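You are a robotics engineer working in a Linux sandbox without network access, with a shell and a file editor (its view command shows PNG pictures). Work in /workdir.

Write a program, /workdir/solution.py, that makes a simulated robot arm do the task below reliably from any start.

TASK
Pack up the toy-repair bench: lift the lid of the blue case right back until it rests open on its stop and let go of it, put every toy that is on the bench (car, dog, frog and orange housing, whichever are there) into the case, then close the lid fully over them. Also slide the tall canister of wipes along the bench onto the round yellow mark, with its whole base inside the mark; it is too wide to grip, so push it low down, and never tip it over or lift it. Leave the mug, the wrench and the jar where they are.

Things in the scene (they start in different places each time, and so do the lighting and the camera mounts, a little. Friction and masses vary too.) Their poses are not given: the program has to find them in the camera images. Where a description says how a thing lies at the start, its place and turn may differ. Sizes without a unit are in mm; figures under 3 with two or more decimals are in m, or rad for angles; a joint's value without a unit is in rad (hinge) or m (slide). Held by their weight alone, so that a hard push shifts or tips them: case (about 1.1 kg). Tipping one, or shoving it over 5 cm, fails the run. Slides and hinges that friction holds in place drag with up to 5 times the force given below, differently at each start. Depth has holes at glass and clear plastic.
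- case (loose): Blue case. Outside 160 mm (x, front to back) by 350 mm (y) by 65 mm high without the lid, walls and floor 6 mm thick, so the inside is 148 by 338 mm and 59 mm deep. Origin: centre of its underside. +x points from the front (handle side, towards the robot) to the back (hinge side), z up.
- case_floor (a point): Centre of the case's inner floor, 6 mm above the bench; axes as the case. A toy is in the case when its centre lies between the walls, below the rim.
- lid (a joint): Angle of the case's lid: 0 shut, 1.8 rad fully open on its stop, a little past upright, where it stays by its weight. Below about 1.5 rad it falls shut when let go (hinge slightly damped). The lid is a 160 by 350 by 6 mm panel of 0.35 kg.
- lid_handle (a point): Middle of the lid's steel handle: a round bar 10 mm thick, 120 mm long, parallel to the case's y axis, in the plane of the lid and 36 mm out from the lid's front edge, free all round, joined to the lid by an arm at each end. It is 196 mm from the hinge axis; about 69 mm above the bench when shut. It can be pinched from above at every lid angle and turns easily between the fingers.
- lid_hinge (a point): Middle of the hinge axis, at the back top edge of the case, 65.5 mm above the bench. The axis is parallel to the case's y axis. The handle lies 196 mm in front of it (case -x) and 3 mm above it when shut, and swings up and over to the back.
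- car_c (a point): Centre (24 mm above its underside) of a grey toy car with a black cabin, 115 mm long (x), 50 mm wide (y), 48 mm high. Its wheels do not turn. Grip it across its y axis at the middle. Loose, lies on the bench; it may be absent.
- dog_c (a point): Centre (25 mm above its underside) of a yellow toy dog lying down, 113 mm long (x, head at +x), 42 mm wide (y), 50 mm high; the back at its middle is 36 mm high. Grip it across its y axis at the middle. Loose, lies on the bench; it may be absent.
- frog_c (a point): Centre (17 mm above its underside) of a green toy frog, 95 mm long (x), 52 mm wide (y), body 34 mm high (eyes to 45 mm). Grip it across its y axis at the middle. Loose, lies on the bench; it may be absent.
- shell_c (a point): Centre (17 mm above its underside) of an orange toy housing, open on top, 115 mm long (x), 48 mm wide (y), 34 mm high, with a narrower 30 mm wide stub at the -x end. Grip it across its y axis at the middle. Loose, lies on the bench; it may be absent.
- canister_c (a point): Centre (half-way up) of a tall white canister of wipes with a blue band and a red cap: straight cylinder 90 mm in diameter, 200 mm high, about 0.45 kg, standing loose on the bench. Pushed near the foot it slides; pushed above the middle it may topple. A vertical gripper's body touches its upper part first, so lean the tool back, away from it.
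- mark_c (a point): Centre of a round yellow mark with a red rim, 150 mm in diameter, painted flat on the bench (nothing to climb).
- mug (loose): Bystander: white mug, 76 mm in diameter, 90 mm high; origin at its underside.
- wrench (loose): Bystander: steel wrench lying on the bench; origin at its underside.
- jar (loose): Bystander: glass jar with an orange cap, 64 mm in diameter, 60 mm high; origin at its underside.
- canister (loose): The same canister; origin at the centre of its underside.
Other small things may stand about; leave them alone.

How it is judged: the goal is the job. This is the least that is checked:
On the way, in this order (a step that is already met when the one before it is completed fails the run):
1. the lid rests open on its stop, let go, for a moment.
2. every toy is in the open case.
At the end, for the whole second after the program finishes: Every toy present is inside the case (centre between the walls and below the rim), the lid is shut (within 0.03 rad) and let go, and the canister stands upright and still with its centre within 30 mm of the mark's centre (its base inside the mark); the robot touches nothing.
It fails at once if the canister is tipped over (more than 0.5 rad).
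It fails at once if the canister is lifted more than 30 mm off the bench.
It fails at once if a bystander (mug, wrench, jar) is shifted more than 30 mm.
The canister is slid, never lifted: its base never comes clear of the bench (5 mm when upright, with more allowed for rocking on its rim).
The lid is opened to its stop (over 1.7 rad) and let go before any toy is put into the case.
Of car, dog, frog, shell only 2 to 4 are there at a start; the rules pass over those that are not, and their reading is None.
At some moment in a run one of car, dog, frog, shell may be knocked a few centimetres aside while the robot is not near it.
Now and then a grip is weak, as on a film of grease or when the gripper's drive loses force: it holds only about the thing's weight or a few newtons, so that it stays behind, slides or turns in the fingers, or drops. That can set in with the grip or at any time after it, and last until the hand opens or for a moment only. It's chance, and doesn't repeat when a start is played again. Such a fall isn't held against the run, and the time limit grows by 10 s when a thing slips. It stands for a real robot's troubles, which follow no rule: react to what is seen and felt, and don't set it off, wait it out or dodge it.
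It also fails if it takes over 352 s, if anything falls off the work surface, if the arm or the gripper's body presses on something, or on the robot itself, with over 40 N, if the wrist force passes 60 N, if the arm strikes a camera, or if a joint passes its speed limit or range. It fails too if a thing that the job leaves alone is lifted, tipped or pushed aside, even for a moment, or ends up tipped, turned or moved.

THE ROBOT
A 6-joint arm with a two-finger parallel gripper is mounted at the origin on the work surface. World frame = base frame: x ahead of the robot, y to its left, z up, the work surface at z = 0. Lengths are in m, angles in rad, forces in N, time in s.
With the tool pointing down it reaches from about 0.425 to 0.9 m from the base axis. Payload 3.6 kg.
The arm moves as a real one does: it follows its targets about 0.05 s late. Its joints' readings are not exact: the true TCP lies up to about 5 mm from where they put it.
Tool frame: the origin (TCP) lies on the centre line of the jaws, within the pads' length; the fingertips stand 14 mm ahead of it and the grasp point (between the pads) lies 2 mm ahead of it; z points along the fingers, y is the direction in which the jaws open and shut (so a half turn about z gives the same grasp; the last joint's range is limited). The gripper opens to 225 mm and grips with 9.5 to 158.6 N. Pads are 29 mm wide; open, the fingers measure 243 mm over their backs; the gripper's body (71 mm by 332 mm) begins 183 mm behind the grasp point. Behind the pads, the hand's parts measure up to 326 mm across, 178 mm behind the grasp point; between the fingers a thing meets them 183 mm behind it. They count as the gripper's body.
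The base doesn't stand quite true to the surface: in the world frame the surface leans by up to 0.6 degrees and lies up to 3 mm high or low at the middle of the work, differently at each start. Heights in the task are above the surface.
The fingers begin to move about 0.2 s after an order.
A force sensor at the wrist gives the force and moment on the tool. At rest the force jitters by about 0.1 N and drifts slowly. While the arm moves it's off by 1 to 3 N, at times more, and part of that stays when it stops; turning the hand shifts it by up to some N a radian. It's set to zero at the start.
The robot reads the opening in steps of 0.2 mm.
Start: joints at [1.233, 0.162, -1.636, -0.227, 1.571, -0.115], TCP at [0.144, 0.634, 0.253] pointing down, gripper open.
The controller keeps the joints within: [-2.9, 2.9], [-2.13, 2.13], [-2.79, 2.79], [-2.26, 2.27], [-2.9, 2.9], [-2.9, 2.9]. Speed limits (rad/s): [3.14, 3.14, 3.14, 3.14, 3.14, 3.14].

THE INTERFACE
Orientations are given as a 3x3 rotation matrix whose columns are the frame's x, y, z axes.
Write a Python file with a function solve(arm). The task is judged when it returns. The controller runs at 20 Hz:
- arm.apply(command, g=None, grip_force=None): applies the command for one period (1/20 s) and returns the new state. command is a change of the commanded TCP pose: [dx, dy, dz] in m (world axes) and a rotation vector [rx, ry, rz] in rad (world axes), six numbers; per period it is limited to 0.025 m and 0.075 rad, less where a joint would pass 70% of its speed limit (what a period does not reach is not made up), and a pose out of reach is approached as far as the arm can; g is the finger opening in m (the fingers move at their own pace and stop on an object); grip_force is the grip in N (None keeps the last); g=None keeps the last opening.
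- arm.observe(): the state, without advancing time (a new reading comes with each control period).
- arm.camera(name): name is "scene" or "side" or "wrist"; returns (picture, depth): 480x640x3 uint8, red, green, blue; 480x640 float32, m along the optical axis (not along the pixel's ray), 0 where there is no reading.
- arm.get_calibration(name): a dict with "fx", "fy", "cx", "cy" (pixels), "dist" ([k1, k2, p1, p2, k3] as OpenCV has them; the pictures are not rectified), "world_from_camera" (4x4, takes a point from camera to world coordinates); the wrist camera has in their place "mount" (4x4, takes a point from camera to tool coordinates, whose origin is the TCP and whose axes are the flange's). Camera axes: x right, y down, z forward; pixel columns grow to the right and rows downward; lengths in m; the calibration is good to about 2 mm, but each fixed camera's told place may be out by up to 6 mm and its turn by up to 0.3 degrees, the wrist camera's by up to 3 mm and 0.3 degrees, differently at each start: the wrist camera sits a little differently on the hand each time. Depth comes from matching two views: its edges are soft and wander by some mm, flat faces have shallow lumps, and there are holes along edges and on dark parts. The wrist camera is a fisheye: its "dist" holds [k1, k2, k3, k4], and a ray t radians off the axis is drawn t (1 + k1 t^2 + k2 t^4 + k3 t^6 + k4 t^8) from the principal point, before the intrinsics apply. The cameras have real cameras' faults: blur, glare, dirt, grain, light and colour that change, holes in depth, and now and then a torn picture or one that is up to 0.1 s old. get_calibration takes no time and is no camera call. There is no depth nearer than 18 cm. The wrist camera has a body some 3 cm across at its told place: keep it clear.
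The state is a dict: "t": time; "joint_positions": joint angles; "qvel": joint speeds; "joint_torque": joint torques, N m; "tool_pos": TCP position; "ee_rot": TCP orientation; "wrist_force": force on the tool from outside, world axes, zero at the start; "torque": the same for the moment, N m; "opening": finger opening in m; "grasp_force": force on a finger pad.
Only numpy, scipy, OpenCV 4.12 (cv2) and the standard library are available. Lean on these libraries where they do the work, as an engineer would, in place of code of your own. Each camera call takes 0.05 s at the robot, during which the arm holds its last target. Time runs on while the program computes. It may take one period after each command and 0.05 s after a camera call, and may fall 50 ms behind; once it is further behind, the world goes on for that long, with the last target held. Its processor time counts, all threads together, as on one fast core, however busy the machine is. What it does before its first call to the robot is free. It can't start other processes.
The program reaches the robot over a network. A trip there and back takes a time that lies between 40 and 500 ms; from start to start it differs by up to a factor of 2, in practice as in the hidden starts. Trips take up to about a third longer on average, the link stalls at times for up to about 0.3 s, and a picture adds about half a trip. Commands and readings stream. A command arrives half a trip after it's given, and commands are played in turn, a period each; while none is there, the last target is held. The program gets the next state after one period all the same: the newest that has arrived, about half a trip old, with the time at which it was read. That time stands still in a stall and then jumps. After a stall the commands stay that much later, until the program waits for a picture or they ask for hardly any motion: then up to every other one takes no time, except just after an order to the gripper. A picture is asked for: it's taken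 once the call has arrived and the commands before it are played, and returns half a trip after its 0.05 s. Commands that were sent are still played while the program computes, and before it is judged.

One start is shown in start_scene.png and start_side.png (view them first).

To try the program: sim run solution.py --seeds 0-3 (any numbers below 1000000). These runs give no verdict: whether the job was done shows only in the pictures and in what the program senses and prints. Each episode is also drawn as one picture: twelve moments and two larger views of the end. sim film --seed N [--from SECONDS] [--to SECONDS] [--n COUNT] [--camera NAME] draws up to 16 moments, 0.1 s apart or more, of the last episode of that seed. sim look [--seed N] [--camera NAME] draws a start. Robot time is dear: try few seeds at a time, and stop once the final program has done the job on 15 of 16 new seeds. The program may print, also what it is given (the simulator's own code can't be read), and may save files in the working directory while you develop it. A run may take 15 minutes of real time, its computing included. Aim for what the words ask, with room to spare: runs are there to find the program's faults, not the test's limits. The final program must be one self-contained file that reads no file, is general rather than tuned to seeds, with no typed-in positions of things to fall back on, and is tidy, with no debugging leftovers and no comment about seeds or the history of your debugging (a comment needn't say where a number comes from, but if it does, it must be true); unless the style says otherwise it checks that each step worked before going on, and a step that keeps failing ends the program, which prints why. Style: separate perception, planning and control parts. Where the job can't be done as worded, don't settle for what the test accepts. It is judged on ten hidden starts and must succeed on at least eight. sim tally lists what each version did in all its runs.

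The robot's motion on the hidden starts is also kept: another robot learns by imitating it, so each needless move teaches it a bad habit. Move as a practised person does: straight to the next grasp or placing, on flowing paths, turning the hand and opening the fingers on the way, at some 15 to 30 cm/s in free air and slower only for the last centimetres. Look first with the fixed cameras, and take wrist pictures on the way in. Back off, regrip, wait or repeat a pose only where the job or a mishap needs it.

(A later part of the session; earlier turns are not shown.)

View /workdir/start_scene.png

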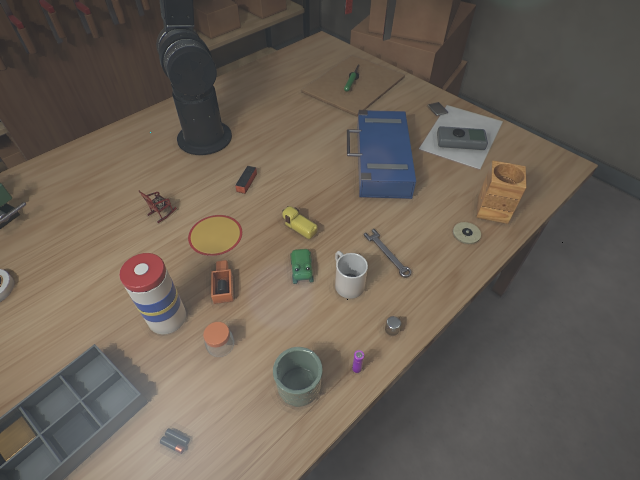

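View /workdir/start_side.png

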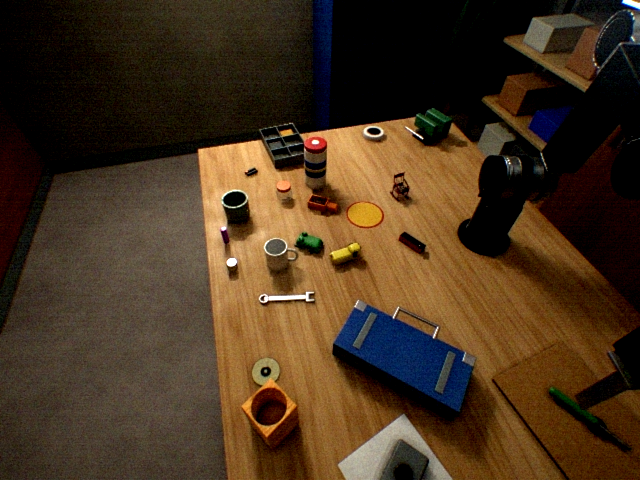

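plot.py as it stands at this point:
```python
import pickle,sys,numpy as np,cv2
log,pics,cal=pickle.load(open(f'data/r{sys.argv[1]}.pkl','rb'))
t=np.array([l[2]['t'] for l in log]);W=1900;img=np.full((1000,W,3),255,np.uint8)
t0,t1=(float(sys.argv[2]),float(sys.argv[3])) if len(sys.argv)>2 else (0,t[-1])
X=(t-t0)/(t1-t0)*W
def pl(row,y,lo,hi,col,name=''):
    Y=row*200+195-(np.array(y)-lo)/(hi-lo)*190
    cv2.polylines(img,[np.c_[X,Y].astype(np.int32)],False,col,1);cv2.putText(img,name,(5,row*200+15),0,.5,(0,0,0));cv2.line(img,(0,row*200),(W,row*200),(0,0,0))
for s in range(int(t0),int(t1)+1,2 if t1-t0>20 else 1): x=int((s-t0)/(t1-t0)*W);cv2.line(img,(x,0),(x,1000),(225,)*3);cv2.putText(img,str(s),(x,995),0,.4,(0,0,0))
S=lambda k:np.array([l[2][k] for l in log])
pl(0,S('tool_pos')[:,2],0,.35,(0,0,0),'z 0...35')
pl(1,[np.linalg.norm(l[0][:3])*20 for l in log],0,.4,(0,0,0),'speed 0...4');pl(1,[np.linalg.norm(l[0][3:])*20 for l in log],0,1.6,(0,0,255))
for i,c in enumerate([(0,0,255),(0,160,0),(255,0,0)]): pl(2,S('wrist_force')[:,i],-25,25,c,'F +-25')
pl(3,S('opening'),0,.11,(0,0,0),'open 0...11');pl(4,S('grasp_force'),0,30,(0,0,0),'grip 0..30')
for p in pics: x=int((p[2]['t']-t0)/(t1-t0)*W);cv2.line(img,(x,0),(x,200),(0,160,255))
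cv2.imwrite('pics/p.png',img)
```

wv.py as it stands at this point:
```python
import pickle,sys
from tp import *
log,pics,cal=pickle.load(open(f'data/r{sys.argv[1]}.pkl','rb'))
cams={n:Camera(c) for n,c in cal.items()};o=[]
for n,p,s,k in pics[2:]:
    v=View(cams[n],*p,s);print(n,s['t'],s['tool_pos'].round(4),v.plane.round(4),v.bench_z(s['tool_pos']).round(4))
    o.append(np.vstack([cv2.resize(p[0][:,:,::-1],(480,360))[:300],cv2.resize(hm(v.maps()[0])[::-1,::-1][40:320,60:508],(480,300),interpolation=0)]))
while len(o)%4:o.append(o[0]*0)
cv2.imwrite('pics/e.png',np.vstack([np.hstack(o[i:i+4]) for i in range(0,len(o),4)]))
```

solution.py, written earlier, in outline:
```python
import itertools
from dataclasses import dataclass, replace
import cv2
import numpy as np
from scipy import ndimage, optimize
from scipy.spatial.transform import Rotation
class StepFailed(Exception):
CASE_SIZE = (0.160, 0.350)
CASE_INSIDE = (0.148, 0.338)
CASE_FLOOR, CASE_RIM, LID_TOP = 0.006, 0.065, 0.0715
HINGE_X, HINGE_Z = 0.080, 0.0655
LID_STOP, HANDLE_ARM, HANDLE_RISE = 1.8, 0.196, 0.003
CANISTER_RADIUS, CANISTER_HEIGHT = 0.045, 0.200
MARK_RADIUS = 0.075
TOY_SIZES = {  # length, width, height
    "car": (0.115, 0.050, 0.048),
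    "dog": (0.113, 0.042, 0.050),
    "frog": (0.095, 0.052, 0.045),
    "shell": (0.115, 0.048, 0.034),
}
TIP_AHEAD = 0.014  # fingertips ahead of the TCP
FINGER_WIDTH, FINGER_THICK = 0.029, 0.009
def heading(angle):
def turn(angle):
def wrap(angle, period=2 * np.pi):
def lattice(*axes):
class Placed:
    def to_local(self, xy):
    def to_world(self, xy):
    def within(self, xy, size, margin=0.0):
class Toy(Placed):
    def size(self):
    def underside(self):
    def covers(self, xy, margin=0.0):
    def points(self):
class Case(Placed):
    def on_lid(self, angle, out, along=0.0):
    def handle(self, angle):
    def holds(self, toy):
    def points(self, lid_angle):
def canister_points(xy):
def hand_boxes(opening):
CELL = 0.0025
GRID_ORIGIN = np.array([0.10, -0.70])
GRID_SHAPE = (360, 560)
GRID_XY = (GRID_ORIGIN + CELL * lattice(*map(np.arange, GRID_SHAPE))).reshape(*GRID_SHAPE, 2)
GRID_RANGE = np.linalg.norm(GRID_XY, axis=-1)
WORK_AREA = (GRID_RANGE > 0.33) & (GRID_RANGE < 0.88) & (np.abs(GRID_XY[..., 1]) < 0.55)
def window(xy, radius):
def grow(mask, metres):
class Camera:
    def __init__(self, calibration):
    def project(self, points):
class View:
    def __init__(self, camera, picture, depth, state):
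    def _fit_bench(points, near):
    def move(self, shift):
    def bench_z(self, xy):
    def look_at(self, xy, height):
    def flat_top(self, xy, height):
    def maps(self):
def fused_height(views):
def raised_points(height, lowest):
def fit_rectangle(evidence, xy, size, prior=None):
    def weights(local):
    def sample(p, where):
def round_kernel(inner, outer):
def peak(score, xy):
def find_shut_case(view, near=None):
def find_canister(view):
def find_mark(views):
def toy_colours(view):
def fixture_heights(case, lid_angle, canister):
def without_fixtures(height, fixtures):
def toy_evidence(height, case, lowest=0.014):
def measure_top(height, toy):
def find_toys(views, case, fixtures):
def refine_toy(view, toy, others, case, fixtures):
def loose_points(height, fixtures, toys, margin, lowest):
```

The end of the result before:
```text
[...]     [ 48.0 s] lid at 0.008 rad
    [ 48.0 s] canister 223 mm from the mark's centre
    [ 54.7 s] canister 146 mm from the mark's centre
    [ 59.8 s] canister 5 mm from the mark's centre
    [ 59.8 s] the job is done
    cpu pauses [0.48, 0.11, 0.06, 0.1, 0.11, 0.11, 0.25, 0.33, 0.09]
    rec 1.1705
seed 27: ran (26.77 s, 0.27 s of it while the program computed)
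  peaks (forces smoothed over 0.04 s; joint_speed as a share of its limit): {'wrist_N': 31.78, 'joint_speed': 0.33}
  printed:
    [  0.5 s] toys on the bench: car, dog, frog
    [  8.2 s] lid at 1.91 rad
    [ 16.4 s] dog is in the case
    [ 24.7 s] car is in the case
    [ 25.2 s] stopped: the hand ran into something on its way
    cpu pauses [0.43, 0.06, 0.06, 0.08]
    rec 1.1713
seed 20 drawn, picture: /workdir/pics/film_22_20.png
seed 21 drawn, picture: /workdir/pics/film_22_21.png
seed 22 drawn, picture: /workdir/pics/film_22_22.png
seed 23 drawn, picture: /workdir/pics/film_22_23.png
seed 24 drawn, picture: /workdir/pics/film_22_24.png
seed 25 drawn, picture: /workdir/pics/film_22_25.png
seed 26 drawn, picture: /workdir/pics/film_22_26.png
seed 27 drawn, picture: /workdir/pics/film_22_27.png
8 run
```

```bash
cd /workdir; python3 plot.py 1.1616; cp pics/p.png pics/p1.png; python3 plot.py 1.1705; python3 wv.py 1.1705
```

View /workdir/pics/p1.png

View /workdir/pics/p.png

View /workdir/pics/e.png

```text
wrist 4.125 [0.4866 0.1963 0.138 ] [ 0.0022 -0.0046 -0.0005] -0.0004
scene 8.4 [0.6308 0.3904 0.2506] [-0.0038 -0.001  -0.004 ] -0.0067
wrist 12.1 [0.5749 0.072  0.1353] [-0.0098  0.0092  0.0058] 0.0008
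wrist 19.225 [0.4168 0.0561 0.1361] [ 0.003   0.0063 -0.0023] -0.0007
wrist 26.7833 [ 0.5356 -0.0472  0.1355] [ 0.0028 -0.007  -0.001 ] 0.0008
wrist 34.8667 [ 0.6475 -0.1349  0.136 ] [-0.0025 -0.0001  0.0016] 0.0
scene 40.2583 [0.6557 0.2248 0.0344] [-0.003  -0.0017 -0.0047] -0.0071
wrist 43.5 [0.6319 0.3962 0.3104] [-0.0007  0.0046 -0.0026] -0.0013
scene 47.9833 [0.4915 0.1912 0.0658] [-0.0038 -0.0013 -0.0042] -0.0063
side 54.7083 [ 0.5663 -0.3944  0.1   ] [ 0.0003 -0.0014 -0.0042] -0.0035
side 59.7583 [ 0.4697 -0.2877  0.0999] [ 0.0007 -0.0021 -0.0043] -0.0034
```

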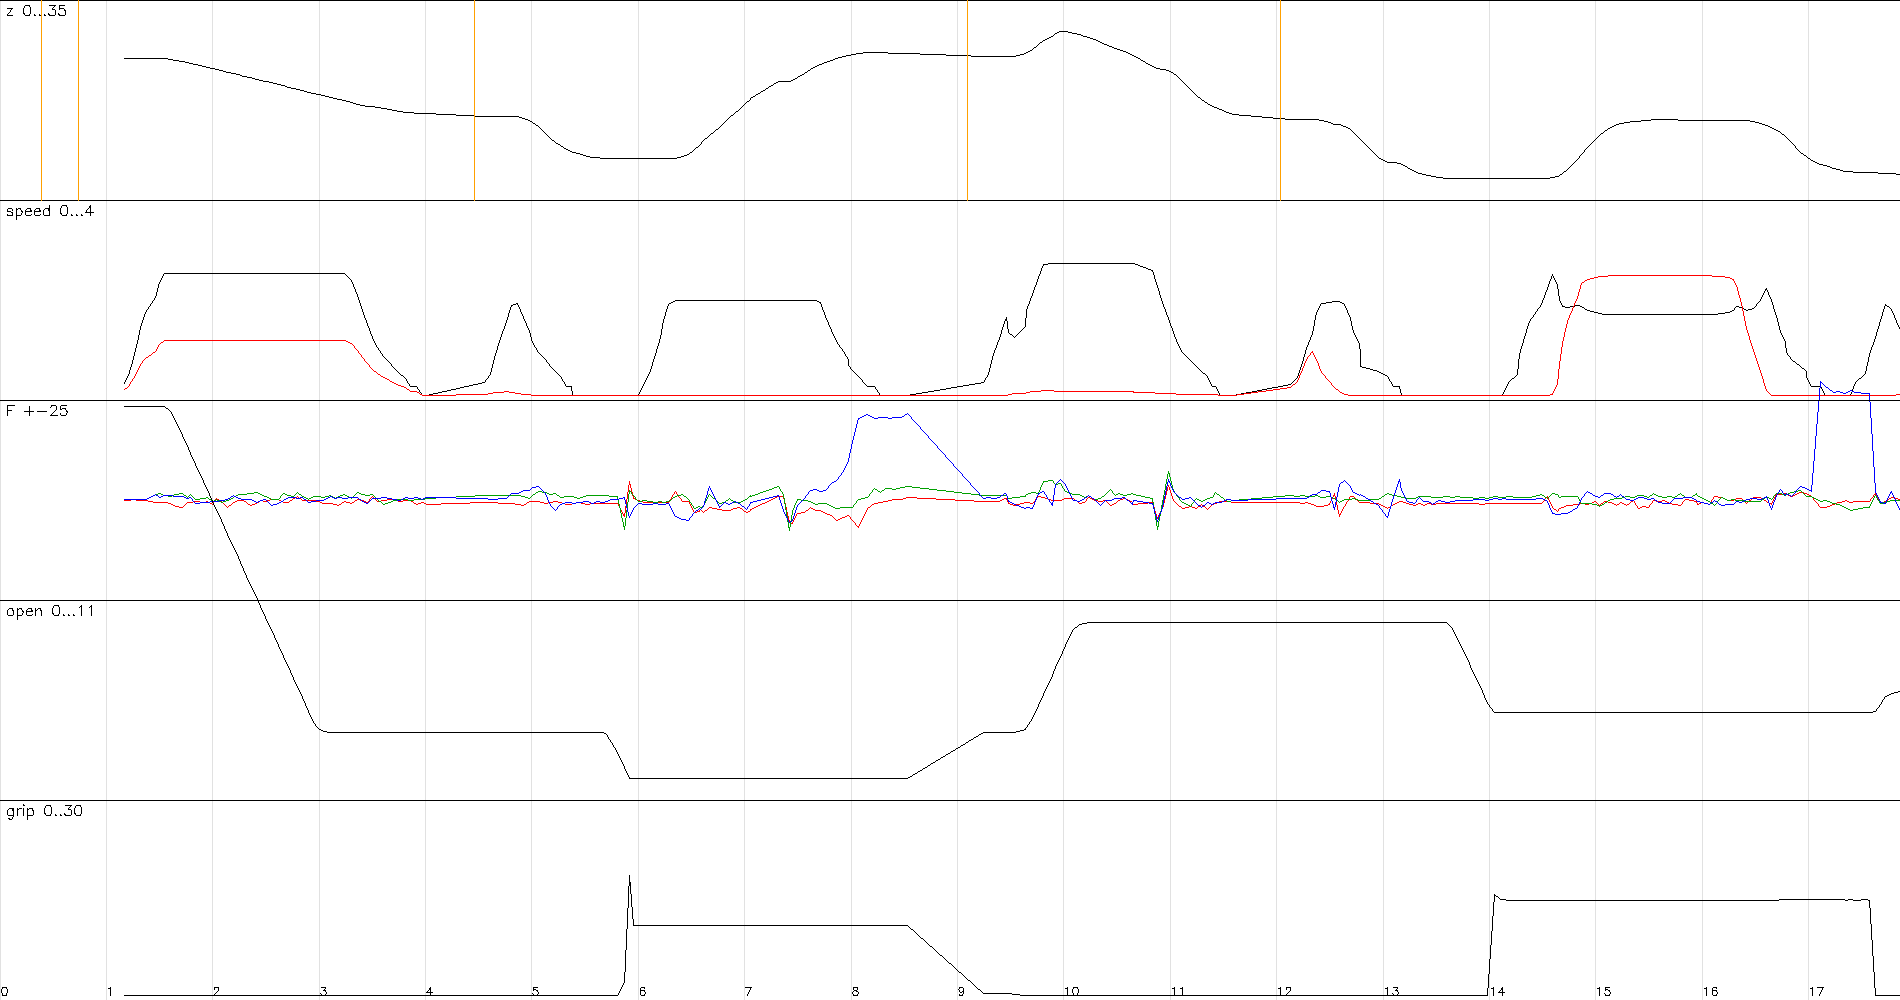

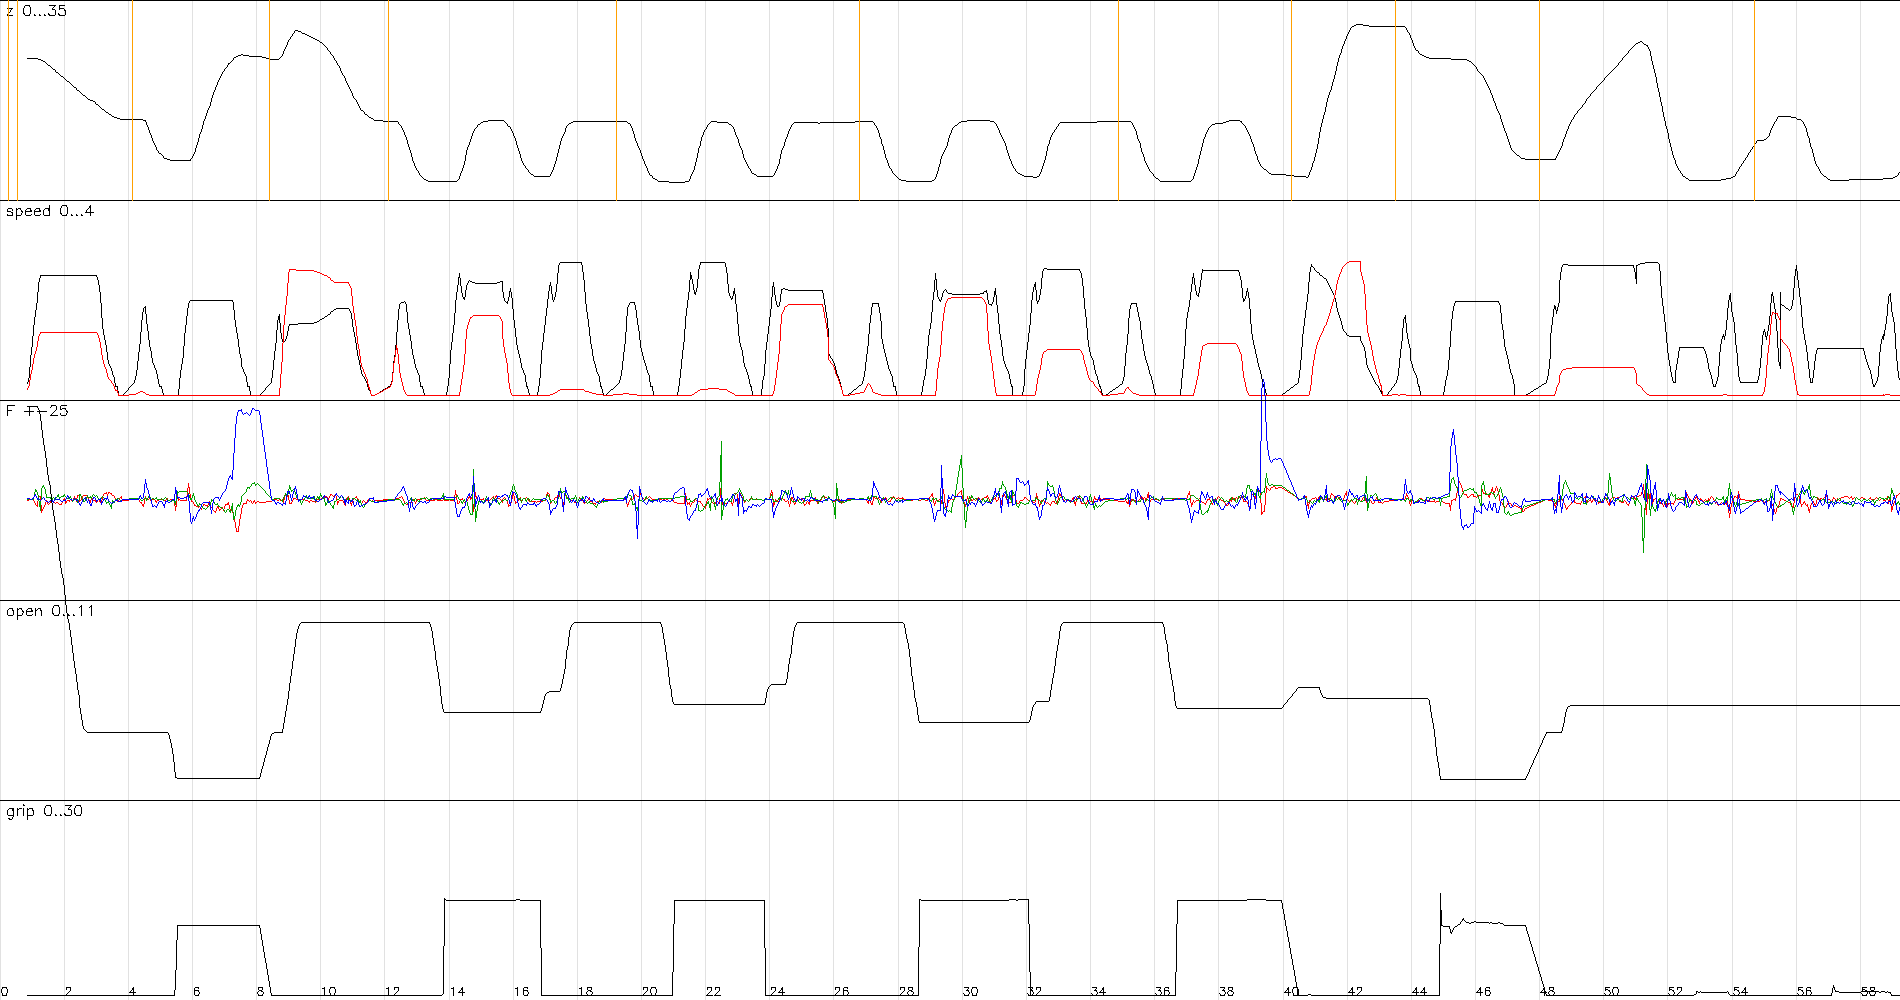

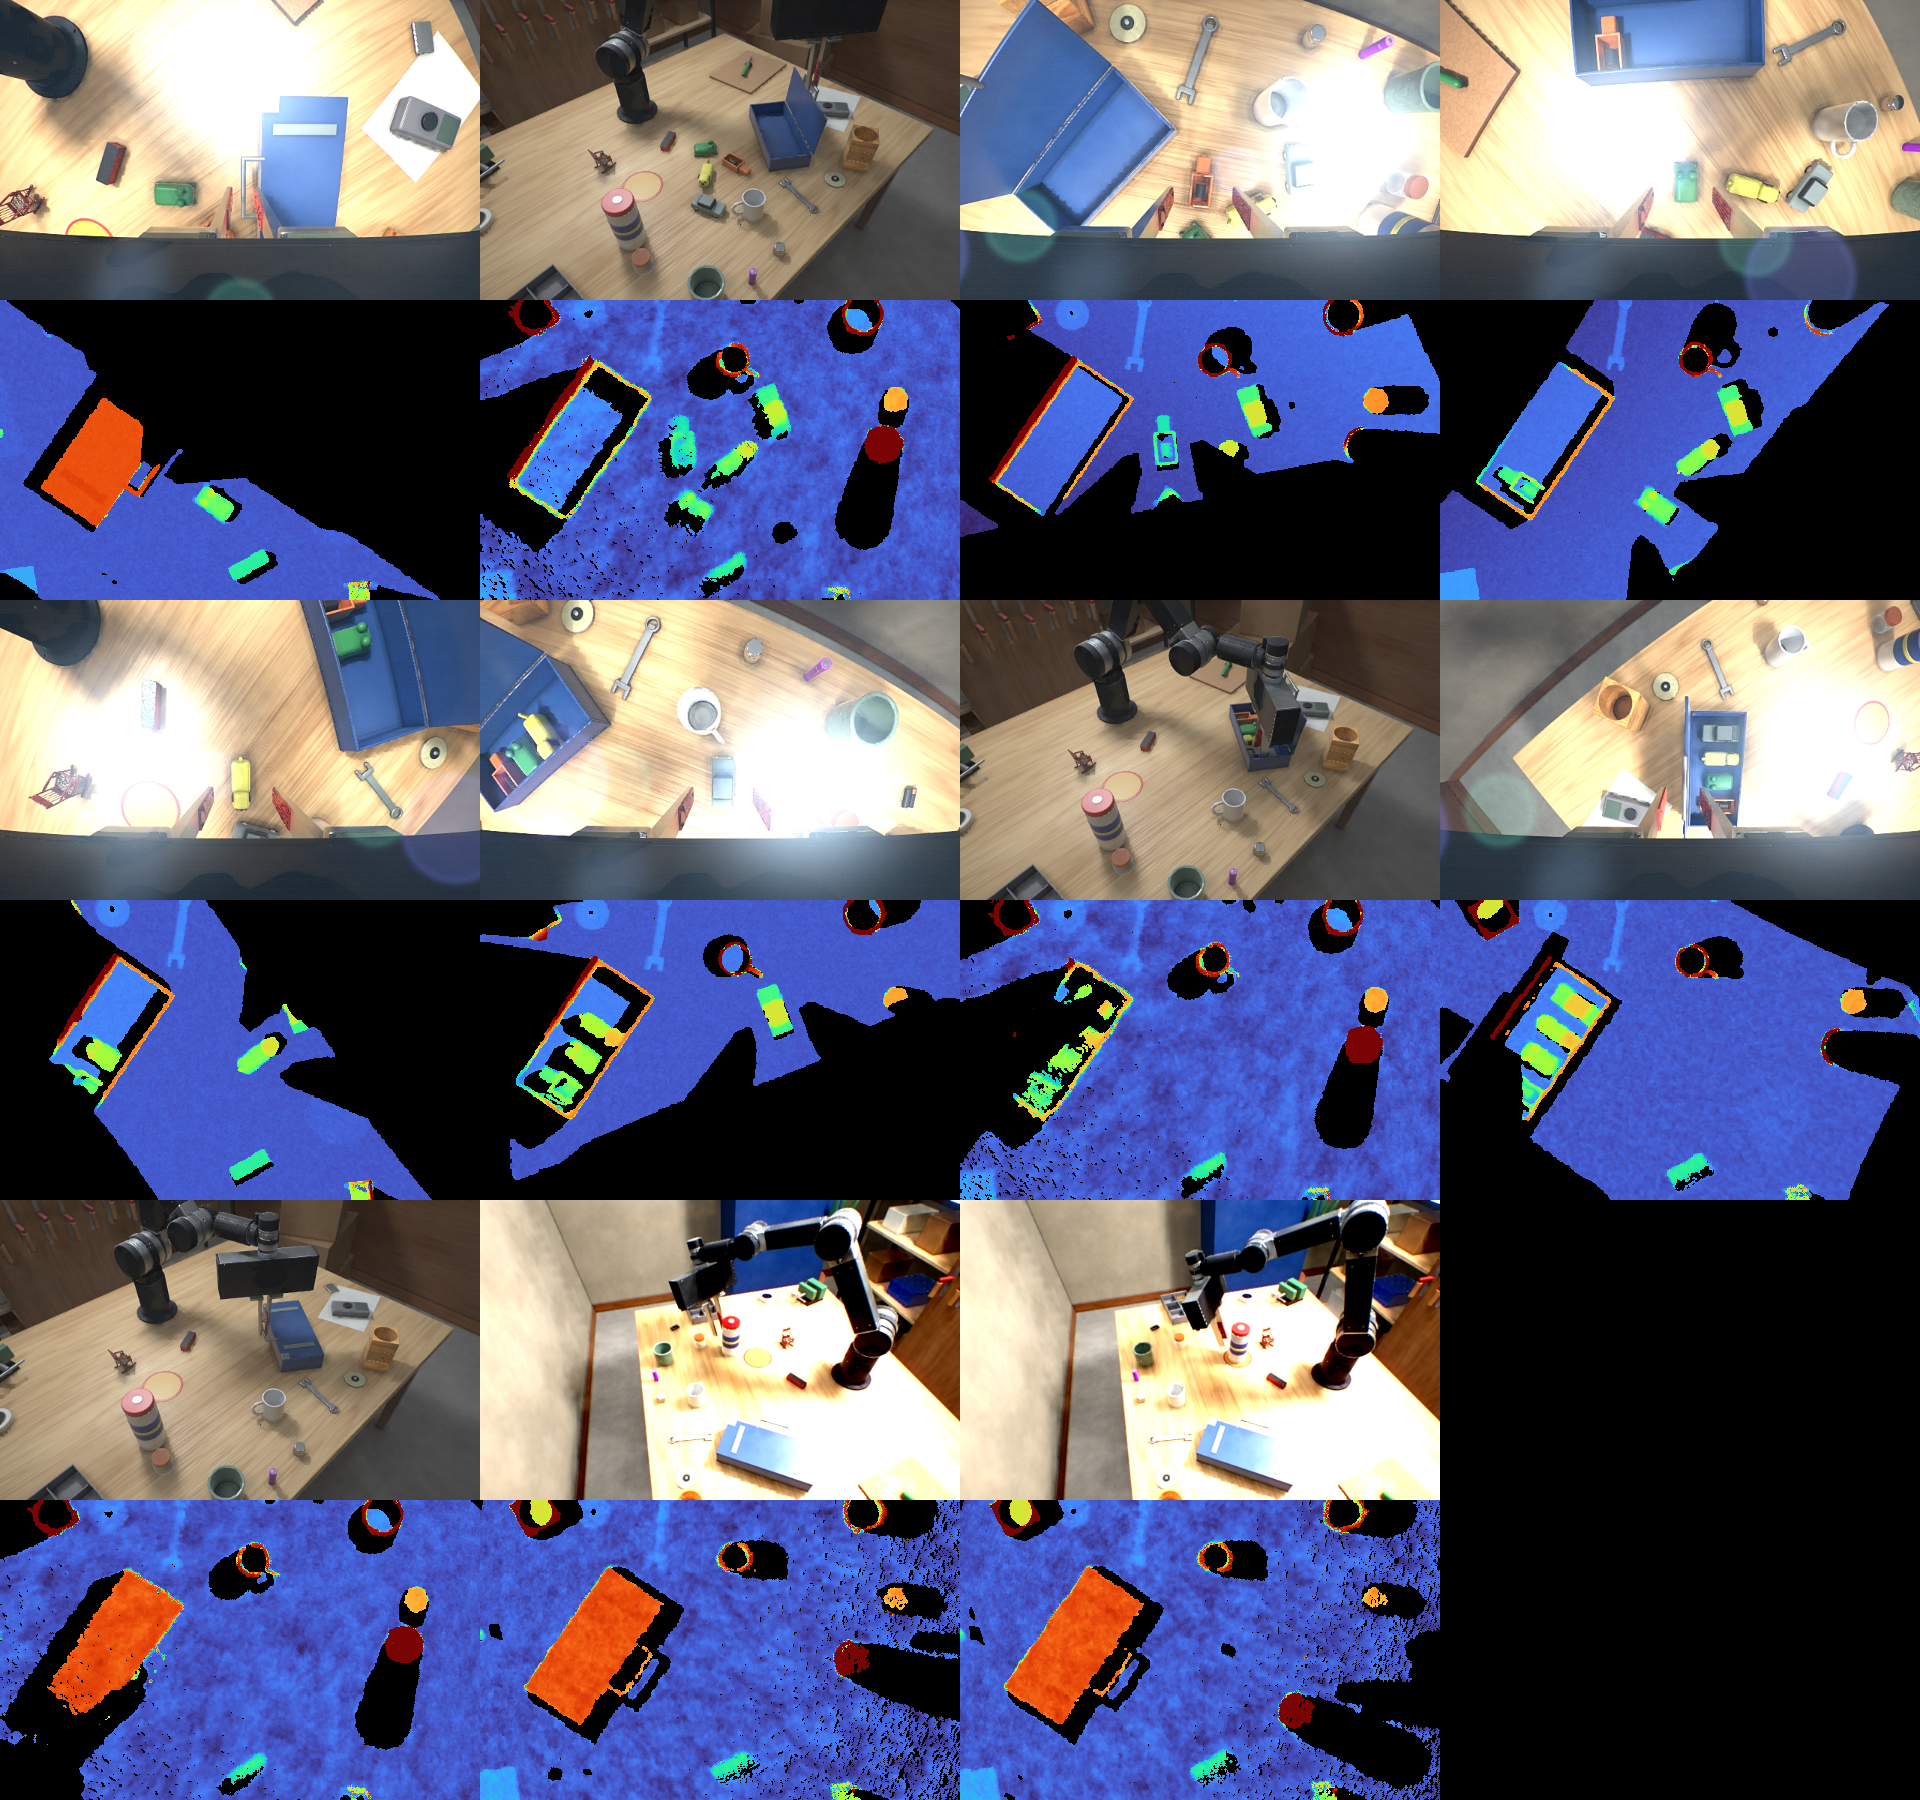

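```bash
cd /workdir; cat > trk.py <<'E'
import pickle,sys,numpy as np
log,pics,cal=pickle.load(open(f'data/r{sys.argv[1]}.pkl','rb'))
C=np.cumsum([l[0][:3] for l in log],0)+pics[0][2]['tool_pos']
for (c,g,s,_),p in zip(log,C):
    if float(sys.argv[2])<s['t']<float(sys.argv[3]):
        d=np.linalg.norm((C-s['tool_pos']),axis=1)
        print(round(s['t'],2),g,(p*1000).round(1),(s['tool_pos']*1000).round(1),s['wrist_force'].round(1),round(s['opening']*1000,1))
E
python3 trk.py 1.1616 13.3 17.7 | awk 'NR<30||NR>60'; python3 trk.py 1.1616 5.6 8.6
cat > shift.py <<'E'
import pickle,sys,glob
from solution import *
for f in sys.argv[1:]:
    log,pics,cal=pickle.load(open(f'data/r{f}.pkl','rb'))
    cams={n:Camera(c) for n,c in cal.items()};V=[(n,View(cams[n],*p,s)) for n,p,s,k in pics]
    c0=find_shut_case(V[0][1]);cw=find_shut_case(V[2][1],c0.xy);print(f,'wrist-scene',(c0.to_local(cw.xy)*1000).round(1),round(cw.yaw-c0.yaw,3))
    for n,v in V[3:]:
        if n=='wrist':
            h=v.maps()[0];L=cw.to_local(GRID_XY);m=(abs(h-.065)<.005)
            out=[]
            for ax,c,lim in((0,-.077,.15),(0,.077,.15),(1,-.172,.05),(1,.172,.05)):
                k=m&(abs(L[...,ax]-c)<.022)&(abs(L[...,1-ax])<lim)
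                out.append(round((np.median(L[...,ax][k])-c)*1000,1) if k.sum()>25 else None)
            print('   rim',[None if o is None else float(o) for o in out])
        elif n=='side':
            a=find_shut_case(V[1][1]);b=find_shut_case(v);print('   end shift',(a.to_local(b.xy)*1000).round(1),round(b.yaw-a.yaw,3))
E
python3 shift.py 1.1761 1.1745 1.1705 1.1650 1.1678 1.1616 1.1713
```

```text
13.34 None [462.2  24.   30.4] [462.6  23.4  40.1] [-0.9  0.8  0.6] 100.1
13.38 None [462.2  24.   30.4] [462.6  23.4  38. ] [-1.4  0.9 -0.5] 100.1
13.43 None [462.2  24.   30.4] [462.6  23.5  35.4] [-1.   0.9 -0.5] 100.1
13.47 None [462.2  24.   30.4] [462.6  23.6  33.7] [-1.1  0.7 -1.2] 100.1
13.52 None [462.2  24.   30.4] [462.5  23.8  32.2] [-0.9  0.6 -0.2] 100.1
13.59 None [462.2  24.   30.4] [462.5  24.   31. ] [-0.9  0.8 -0.8] 100.1
13.65 None [462.2  24.   30.4] [462.5  24.1  30.9] [-1.   0.6 -0.3] 96.4
13.7 None [462.2  24.   30.4] [462.5  24.2  30.9] [-0.9  0.9 -0.2] 90.7
13.75 None [462.2  24.   30.4] [462.5  24.3  30.9] [-0.9  0.6 -0.1] 84.3
13.8 None [462.2  24.   30.4] [462.5  24.3  30.9] [-0.9  0.7 -0. ] 77.7
13.82 None [462.2  24.   30.4] [462.5  24.4  30.9] [-0.9  0.6 -0.1] 74.2
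13.87 None [462.2  24.   30.4] [462.5  24.4  30.9] [-0.9  0.4  0.1] 68.8
13.93 None [462.2  24.   30.4] [462.5  24.4  30.9] [-1.1  0.5  0. ] 59.8
13.98 None [462.2  24.   30.4] [462.5  24.4  30.9] [-1.   0.5 -0. ] 53.0
14.05 None [462.2  24.   30.4] [462.5  24.4  30.9] [-1.   0.9  0.4] 48.0
14.1 None [462.2  24.   30.4] [462.5  24.4  31. ] [-0.9  0.7  0.2] 48.0
14.1 None [462.2  24.   30.4] [462.5  24.4  31. ] [-0.9  0.7  0.2] 48.0
14.12 None [462.2  24.   30.4] [462.5  24.4  30.9] [-1.1  0.8  0.3] 48.0
14.18 None [462.2  24.   31.7] [462.5  24.4  30.9] [-0.9  0.9  0.3] 48.0
14.27 None [462.2  24.   33.9] [462.5  24.4  30.9] [-0.9  0.8  0.1] 48.0
14.28 None [462.2  24.   38.1] [462.5  24.4  30.9] [-0.9  0.7  0.3] 48.0
14.32 None [462.2  24.   44.2] [462.5  24.4  30.9] [-0.9  0.7  0.1] 48.0
14.38 None [462.2  24.   52. ] [462.5  24.4  30.9] [-0.9  0.7  0.2] 48.0
14.49 None [462.2  24.   61.5] [462.5  24.4  30.9] [-1.   1.5  0.3] 48.0
14.54 None [462.2  24.   72.7] [462.   24.3  31.1] [ 1.   0.3 -0.4] 48.0
14.59 None [462.2  24.   85.4] [459.2  24.5  31.5] [-2.   1.8 -3.6] 48.0
14.64 None [462.2  24.8  96.9] [457.   24.8  34.3] [-3.1  1.3 -3.9] 48.0
14.66 None [461.9  26.9 106.7] [456.7  24.8  35.9] [-2.2  0.6 -3.7] 48.0
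14.68 None [461.6  30.6 115.3] [456.5  24.8  38.9] [-2.   0.9 -3.5] 48.0
16.32 None [434.2 294.1 128.1] [434.1 240.7 137.4] [ 0.3 -0.2 -0.3] 48.0
16.37 None [433.5 300.6 121.6] [433.4 247.7 137.3] [ 0.3 -0.2 -0.6] 48.0
16.42 None [433.  305.4 114.1] [432.6 256.1 136.8] [-0.8 -0.4  0.2] 48.0
16.48 None [432.7 308.5 105.6] [431.6 267.2 135.1] [ 0.6 -0.3  0.3] 48.0
16.55 None [432.5 310.2  95.8] [430.6 278.2 131.9] [ 0.6 -0.5  0.2] 48.0
16.6 None [432.5 310.6  84.6] [429.8 286.2 128.1] [-0.3  0.8  0.9] 48.0
16.65 None [432.5 310.6  74.7] [430.  293.9 123.6] [-1.2  0.2 -2.5] 48.0
16.7 None [432.5 310.6  66.4] [431.8 301.  119.2] [1.4 1.7 1.1] 48.0
16.73 None [432.5 310.6  59.7] [432.6 304.7 115.2] [1.3 1.7 2.7] 48.0
16.78 None [432.5 310.6  54.2] [433.  308.4 107.3] [1.8 1.2 1.2] 48.0
16.79 None [432.5 310.6  49.7] [433.  308.8 105.8] [1.6 1.5 1.7] 48.0
16.84 None [432.5 310.6  45.9] [432.9 310.4  95.9] [1.  1.9 1. ] 48.0
16.93 None [432.5 310.6  42.9] [433.4 311.2  79. ] [1.8 2.6 3.6] 48.0
16.98 None [432.5 310.6  40.4] [433.3 311.1  70.2] [1.8 0.8 2.9] 48.0
16.98 None [432.5 310.6  38.4] [433.3 311.1  70.2] [1.8 0.8 2.9] 48.0
17.02 None [432.5 310.6  37.5] [433.1 311.   62.9] [1.  1.  2.3] 48.0
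17.11 None [432.5 310.6  36.5] [435.3 312.2  57. ] [-2.1 -0.5 31.3] 48.0
17.16 0.059961 [432.5 310.6  36.5] [436.3 312.7  53.9] [-1.9 -0.2 30. ] 48.0
17.23 0.059961 [432.5 310.6  36.5] [436.4 312.7  48.9] [-1.1 -0.8 28.2] 48.0
17.28 0.059961 [432.5 310.6  36.5] [436.4 312.7  46.2] [-0.7 -1.3 28.5] 48.0
17.33 0.059961 [432.5 310.6  36.5] [436.4 312.7  44. ] [-0.4 -2.  28.1] 48.0
17.35 0.059961 [432.5 310.6  36.5] [436.4 312.7  43.5] [-0.1 -1.9 28.1] 48.0
17.39 0.059961 [432.5 310.6  36.5] [436.4 312.7  42.5] [-0.7 -2.7 28.9] 48.0
17.44 None [432.5 310.6  37.9] [436.4 312.7  41.6] [-0.3 -2.5 28.3] 48.0
17.53 None [432.5 310.6  40.1] [436.4 312.7  41.4] [-0.4 -1.9 28. ] 48.0
17.57 None [432.5 310.6  44.4] [436.4 312.7  41.4] [-0.4 -1.9 28.1] 48.0
17.62 None [432.5 310.6  50.5] [436.1 312.6  41.1] [1.8 1.1 2.1] 48.4
17.68 None [432.5 310.6  58.3] [434.8 311.9  39.7] [-0.8 -1.  -0.6] 52.6
5.62 None [422.2 157.7  67. ] [422.7 156.4  68.2] [-0.8  1.2 -0.3] 35.9
5.66 None [422.2 157.7  67. ] [422.6 156.7  67.6] [-1.   1.2 -0.7] 35.9
5.7 None [422.2 157.7  67. ] [422.6 157.   67.4] [-0.9  1.1 -0.3] 35.0
5.75 None [422.2 157.7  67. ] [422.6 157.3  67.4] [-0.8  1.   0.2] 30.4
5.8 None [422.2 157.7  67. ] [422.5 157.5  67.4] [-0.9  0.9  0. ] 24.5
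5.87 None [422.2 157.7  67. ] [422.3 157.5  67.3] [-4.4 -7.8  0.6] 16.0
5.92 None [422.2 157.7  67. ] [422.3 157.8  67.3] [ 4.8  2.5 -4.7] 9.6
5.95 None [422.2 157.7  67. ] [422.3 157.8  67.4] [ 0.4  1.3 -2.1] 9.6
6.0 None [422.2 157.7  67. ] [422.3 157.8  67.4] [-0.3 -0.3 -0.9] 9.6
6.06 None [422.3 157.8  68.3] [422.3 157.8  67.4] [-0.6 -0.2 -1.2] 9.6
6.11 None [422.3 157.8  70.6] [422.3 157.8  67.4] [-0.5 -0.5 -1.2] 9.6
6.16 None [422.4 157.9  74.9] [422.3 157.9  67.4] [-0.6 -0.6 -1. ] 9.6
6.21 None [422.7 158.2  80.9] [422.3 157.9  67.4] [-0.6 -0.5 -1.2] 9.6
6.23 None [423.3 158.8  88.7] [422.3 157.9  67.4] [-0.6 -0.5 -1.1] 9.6
6.28 None [424.3 159.9  98.1] [422.3 157.9  67.4] [-0.7 -0.5 -1. ] 9.6
6.35 None [425.7 161.3 107.9] [420.7 157.6  67.4] [ 2.2  1.  -4.2] 9.6
6.42 None [427.5 163.  117.5] [418.5 157.3  70. ] [-0.3  1.3 -5.2] 9.6
6.47 None [429.5 165.1 127.1] [418.3 157.5  74.8] [-0.4  0.1 -5.3] 9.6
6.53 None [432.  167.6 136.4] [418.7 158.1  83.1] [-3.3 -2.3 -3.2] 9.6
6.58 None [434.7 170.4 145.6] [419.6 159.1  91.9] [-3.1 -1.7 -2.3] 9.6
6.58 None [437.8 173.5 154.5] [419.8 159.3  93.5] [-2.4 -1.9 -2.5] 9.6
6.62 None [441.2 177.  163.3] [420.9 160.3 100. ] [-3.2 -1.8 -1.7] 9.6
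6.67 None [444.9 180.7 171.7] [423.  162.  109.3] [-2.   1.5  3.5] 9.6
6.76 None [448.9 184.8 179.9] [426.3 165.3 124. ] [-2.6 -1.  -2.1] 9.6
6.81 None [453.2 189.1 187.8] [428.9 167.8 133.2] [-2.6 -0.7 -0.8] 9.6
6.86 None [457.7 193.7 195.4] [431.9 170.7 142.3] [-2.9  0.4 -1.2] 9.6
6.9 None [462.6 198.6 202.6] [434.7 173.4 149.7] [-2.2 -0.5 -0.5] 9.6
6.95 None [467.6 203.8 209.4] [438.3 176.9 158.4] [-1.8 -0.8 -1. ] 9.6
7.02 None [473.  209.2 215.9] [443.5 182.  170.3] [-3.3  0.1 -2.4] 9.6
7.05 None [478.5 214.8 222. ] [446.5 184.9 176.7] [-2.8  1.2 -0.9] 9.6
7.06 None [484.3 220.7 227.7] [447.3 185.6 178.3] [-2.5  0.9 -0.8] 9.6
7.06 None [490.2 226.7 232.9] [447.3 185.6 178.3] [-2.5  0.9 -0.8] 9.6
7.06 None [496.3 232.9 237.8] [447.3 185.6 178.3] [-2.5  0.9 -0.8] 9.6
7.06 None [502.6 239.3 242.1] [447.3 185.6 178.3] [-2.5  0.9 -0.8] 9.6
7.32 None [509.1 245.8 246. ] [466.4 203.7 208.3] [0.9 3.5 1.3] 9.6
7.37 None [515.7 252.5 249.4] [466.6 203.9 208.5] [ 0.9  1.5 -2.6] 9.6
7.42 None [522.3 259.3 252.4] [466.6 204.1 208.7] [-6.1 -8.1 -6. ] 9.6
7.45 None [529.1 266.2 254.8] [468.2 206.2 210.7] [-6.1 -3.1 -5.5] 9.6
7.5 None [536.  273.1 256.8] [473.3 211.2 216.6] [-3.6  0.  -1.4] 9.6
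7.56 None [542.9 280.2 258.3] [480.6 218.  224.1] [-3.2 -0.2  0.4] 9.6
7.62 None [549.9 287.2 259.2] [487.9 225.1 230.9] [-2.  -0.5  2.5] 9.6
7.67 None [556.9 294.3 259.7] [494.1 231.3 235.9] [-2.7 -1.1  2.9] 9.6
7.71 None [563.7 301.3 259.6] [499.4 236.7 239.7] [-2.8 -0.9  2.2] 9.6
7.76 None [569.6 307.2 259.2] [505.8 243.2 243.9] [-3.6 -0.9  2.5] 9.6
7.82 None [574.3 312.  258.6] [513.6 250.9 248.2] [-4.  -1.8  4.3] 9.6
7.87 None [578.2 316.  257.9] [520.4 257.7 251.4] [-5.3 -2.2  5. ] 9.6
7.92 None [581.4 319.2 257.2] [528.3 265.7 254.5] [-4.6 -2.1  7.5] 9.6
7.97 None [584.  321.8 256.6] [535.5 272.8 256.9] [-4.  -1.9 10.4] 9.6
7.97 None [586.1 323.9 256.1] [535.5 272.8 256.9] [-4.  -1.9 10.4] 9.6
8.02 None [587.8 325.7 255.6] [541.6 278.8 258.7] [-5.4 -2.1 15.3] 9.6
8.07 None [589.2 327.1 255.1] [549.1 286.1 260.8] [-7.2  0.1 21.4] 9.6
8.16 None [589.8 327.7 254.9] [562.6 299.4 262.7] [-2.2  0.8 22.4] 9.6
8.22 None [590.5 328.4 254.7] [570.  306.8 262.8] [-1.1  3.1 21.5] 9.6
8.28 0.036 [590.5 328.4 254.7] [575.9 312.7 262.2] [-0.7  2.  21.8] 9.6
8.32 0.036 [590.5 328.4 254.7] [580.  316.8 261.7] [-0.4  3.  21.7] 9.6
8.36 0.036 [590.5 328.4 254.7] [582.3 319.1 261.3] [-0.1  2.9 21.4] 9.6
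8.41 0.036 [590.5 328.4 254.7] [585.1 322.  260.8] [ 0.1  2.8 21.6] 9.6
8.47 0.036 [590.5 328.4 254.7] [588.2 325.1 260.1] [ 0.1  3.2 21.6] 9.6
8.53 0.036 [590.5 328.4 254.7] [590.  326.9 259.8] [ 0.7  3.7 22.7] 9.6
1.1761 wrist-scene [ 4.9 -3.7] 0.01
   rim [14.1, 12.3, -2.7, None]
   rim [7.1, 6.9, -1.0, -2.0]
   rim [12.5, 12.3, -4.5, None]
   rim [None, None, None, None]
   rim [8.8, 8.7, 6.1, None]
   end shift [10.8  2.9] 0.013
1.1745 wrist-scene [ 4.4 -3. ] 0.018
   rim [14.9, 13.1, -6.7, -9.0]
   rim [12.6, 10.2, -5.8, None]
   rim [12.2, 10.7, -7.0, None]
   rim [None, None, None, None]
   rim [16.9, 17.0, -0.3, None]
   end shift [17.2 -2.1] 0.008
1.1705 wrist-scene [ 3.1 -5. ] 0.006
   rim [20.1, 19.7, 0.4, None]
   rim [19.2, None, -2.7, -3.5]
   rim [20.7, 20.5, -6.3, None]
   rim [19.5, 19.2, -2.3, -3.0]
   rim [20.9, 20.6, 4.9, None]
   end shift [-3.2 -2.4] 0.006
   end shift [-3. -3.] 0.004
1.1650 wrist-scene [ 5.2 13.7] 0.004
   rim [19.5, 18.8, -3.3, None]
   rim [None, None, None, None]
   rim [None, None, None, None]
1.1678 wrist-scene [6.  8.2] 0.007
   rim [20.7, 18.8, -2.6, -5.3]
   rim [20.8, 20.5, -2.5, -3.6]
   rim [None, 17.1, -4.3, None]
1.1616 wrist-scene [6.  1.9] 0.006
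   rim [None, None, -2.2, -3.3]
1.1713 wrist-scene [ 6.1 10.2] 0.015
   rim [21.0, 21.4, -6.1, -7.2]
   rim [19.3, 18.9, -5.4, None]
```

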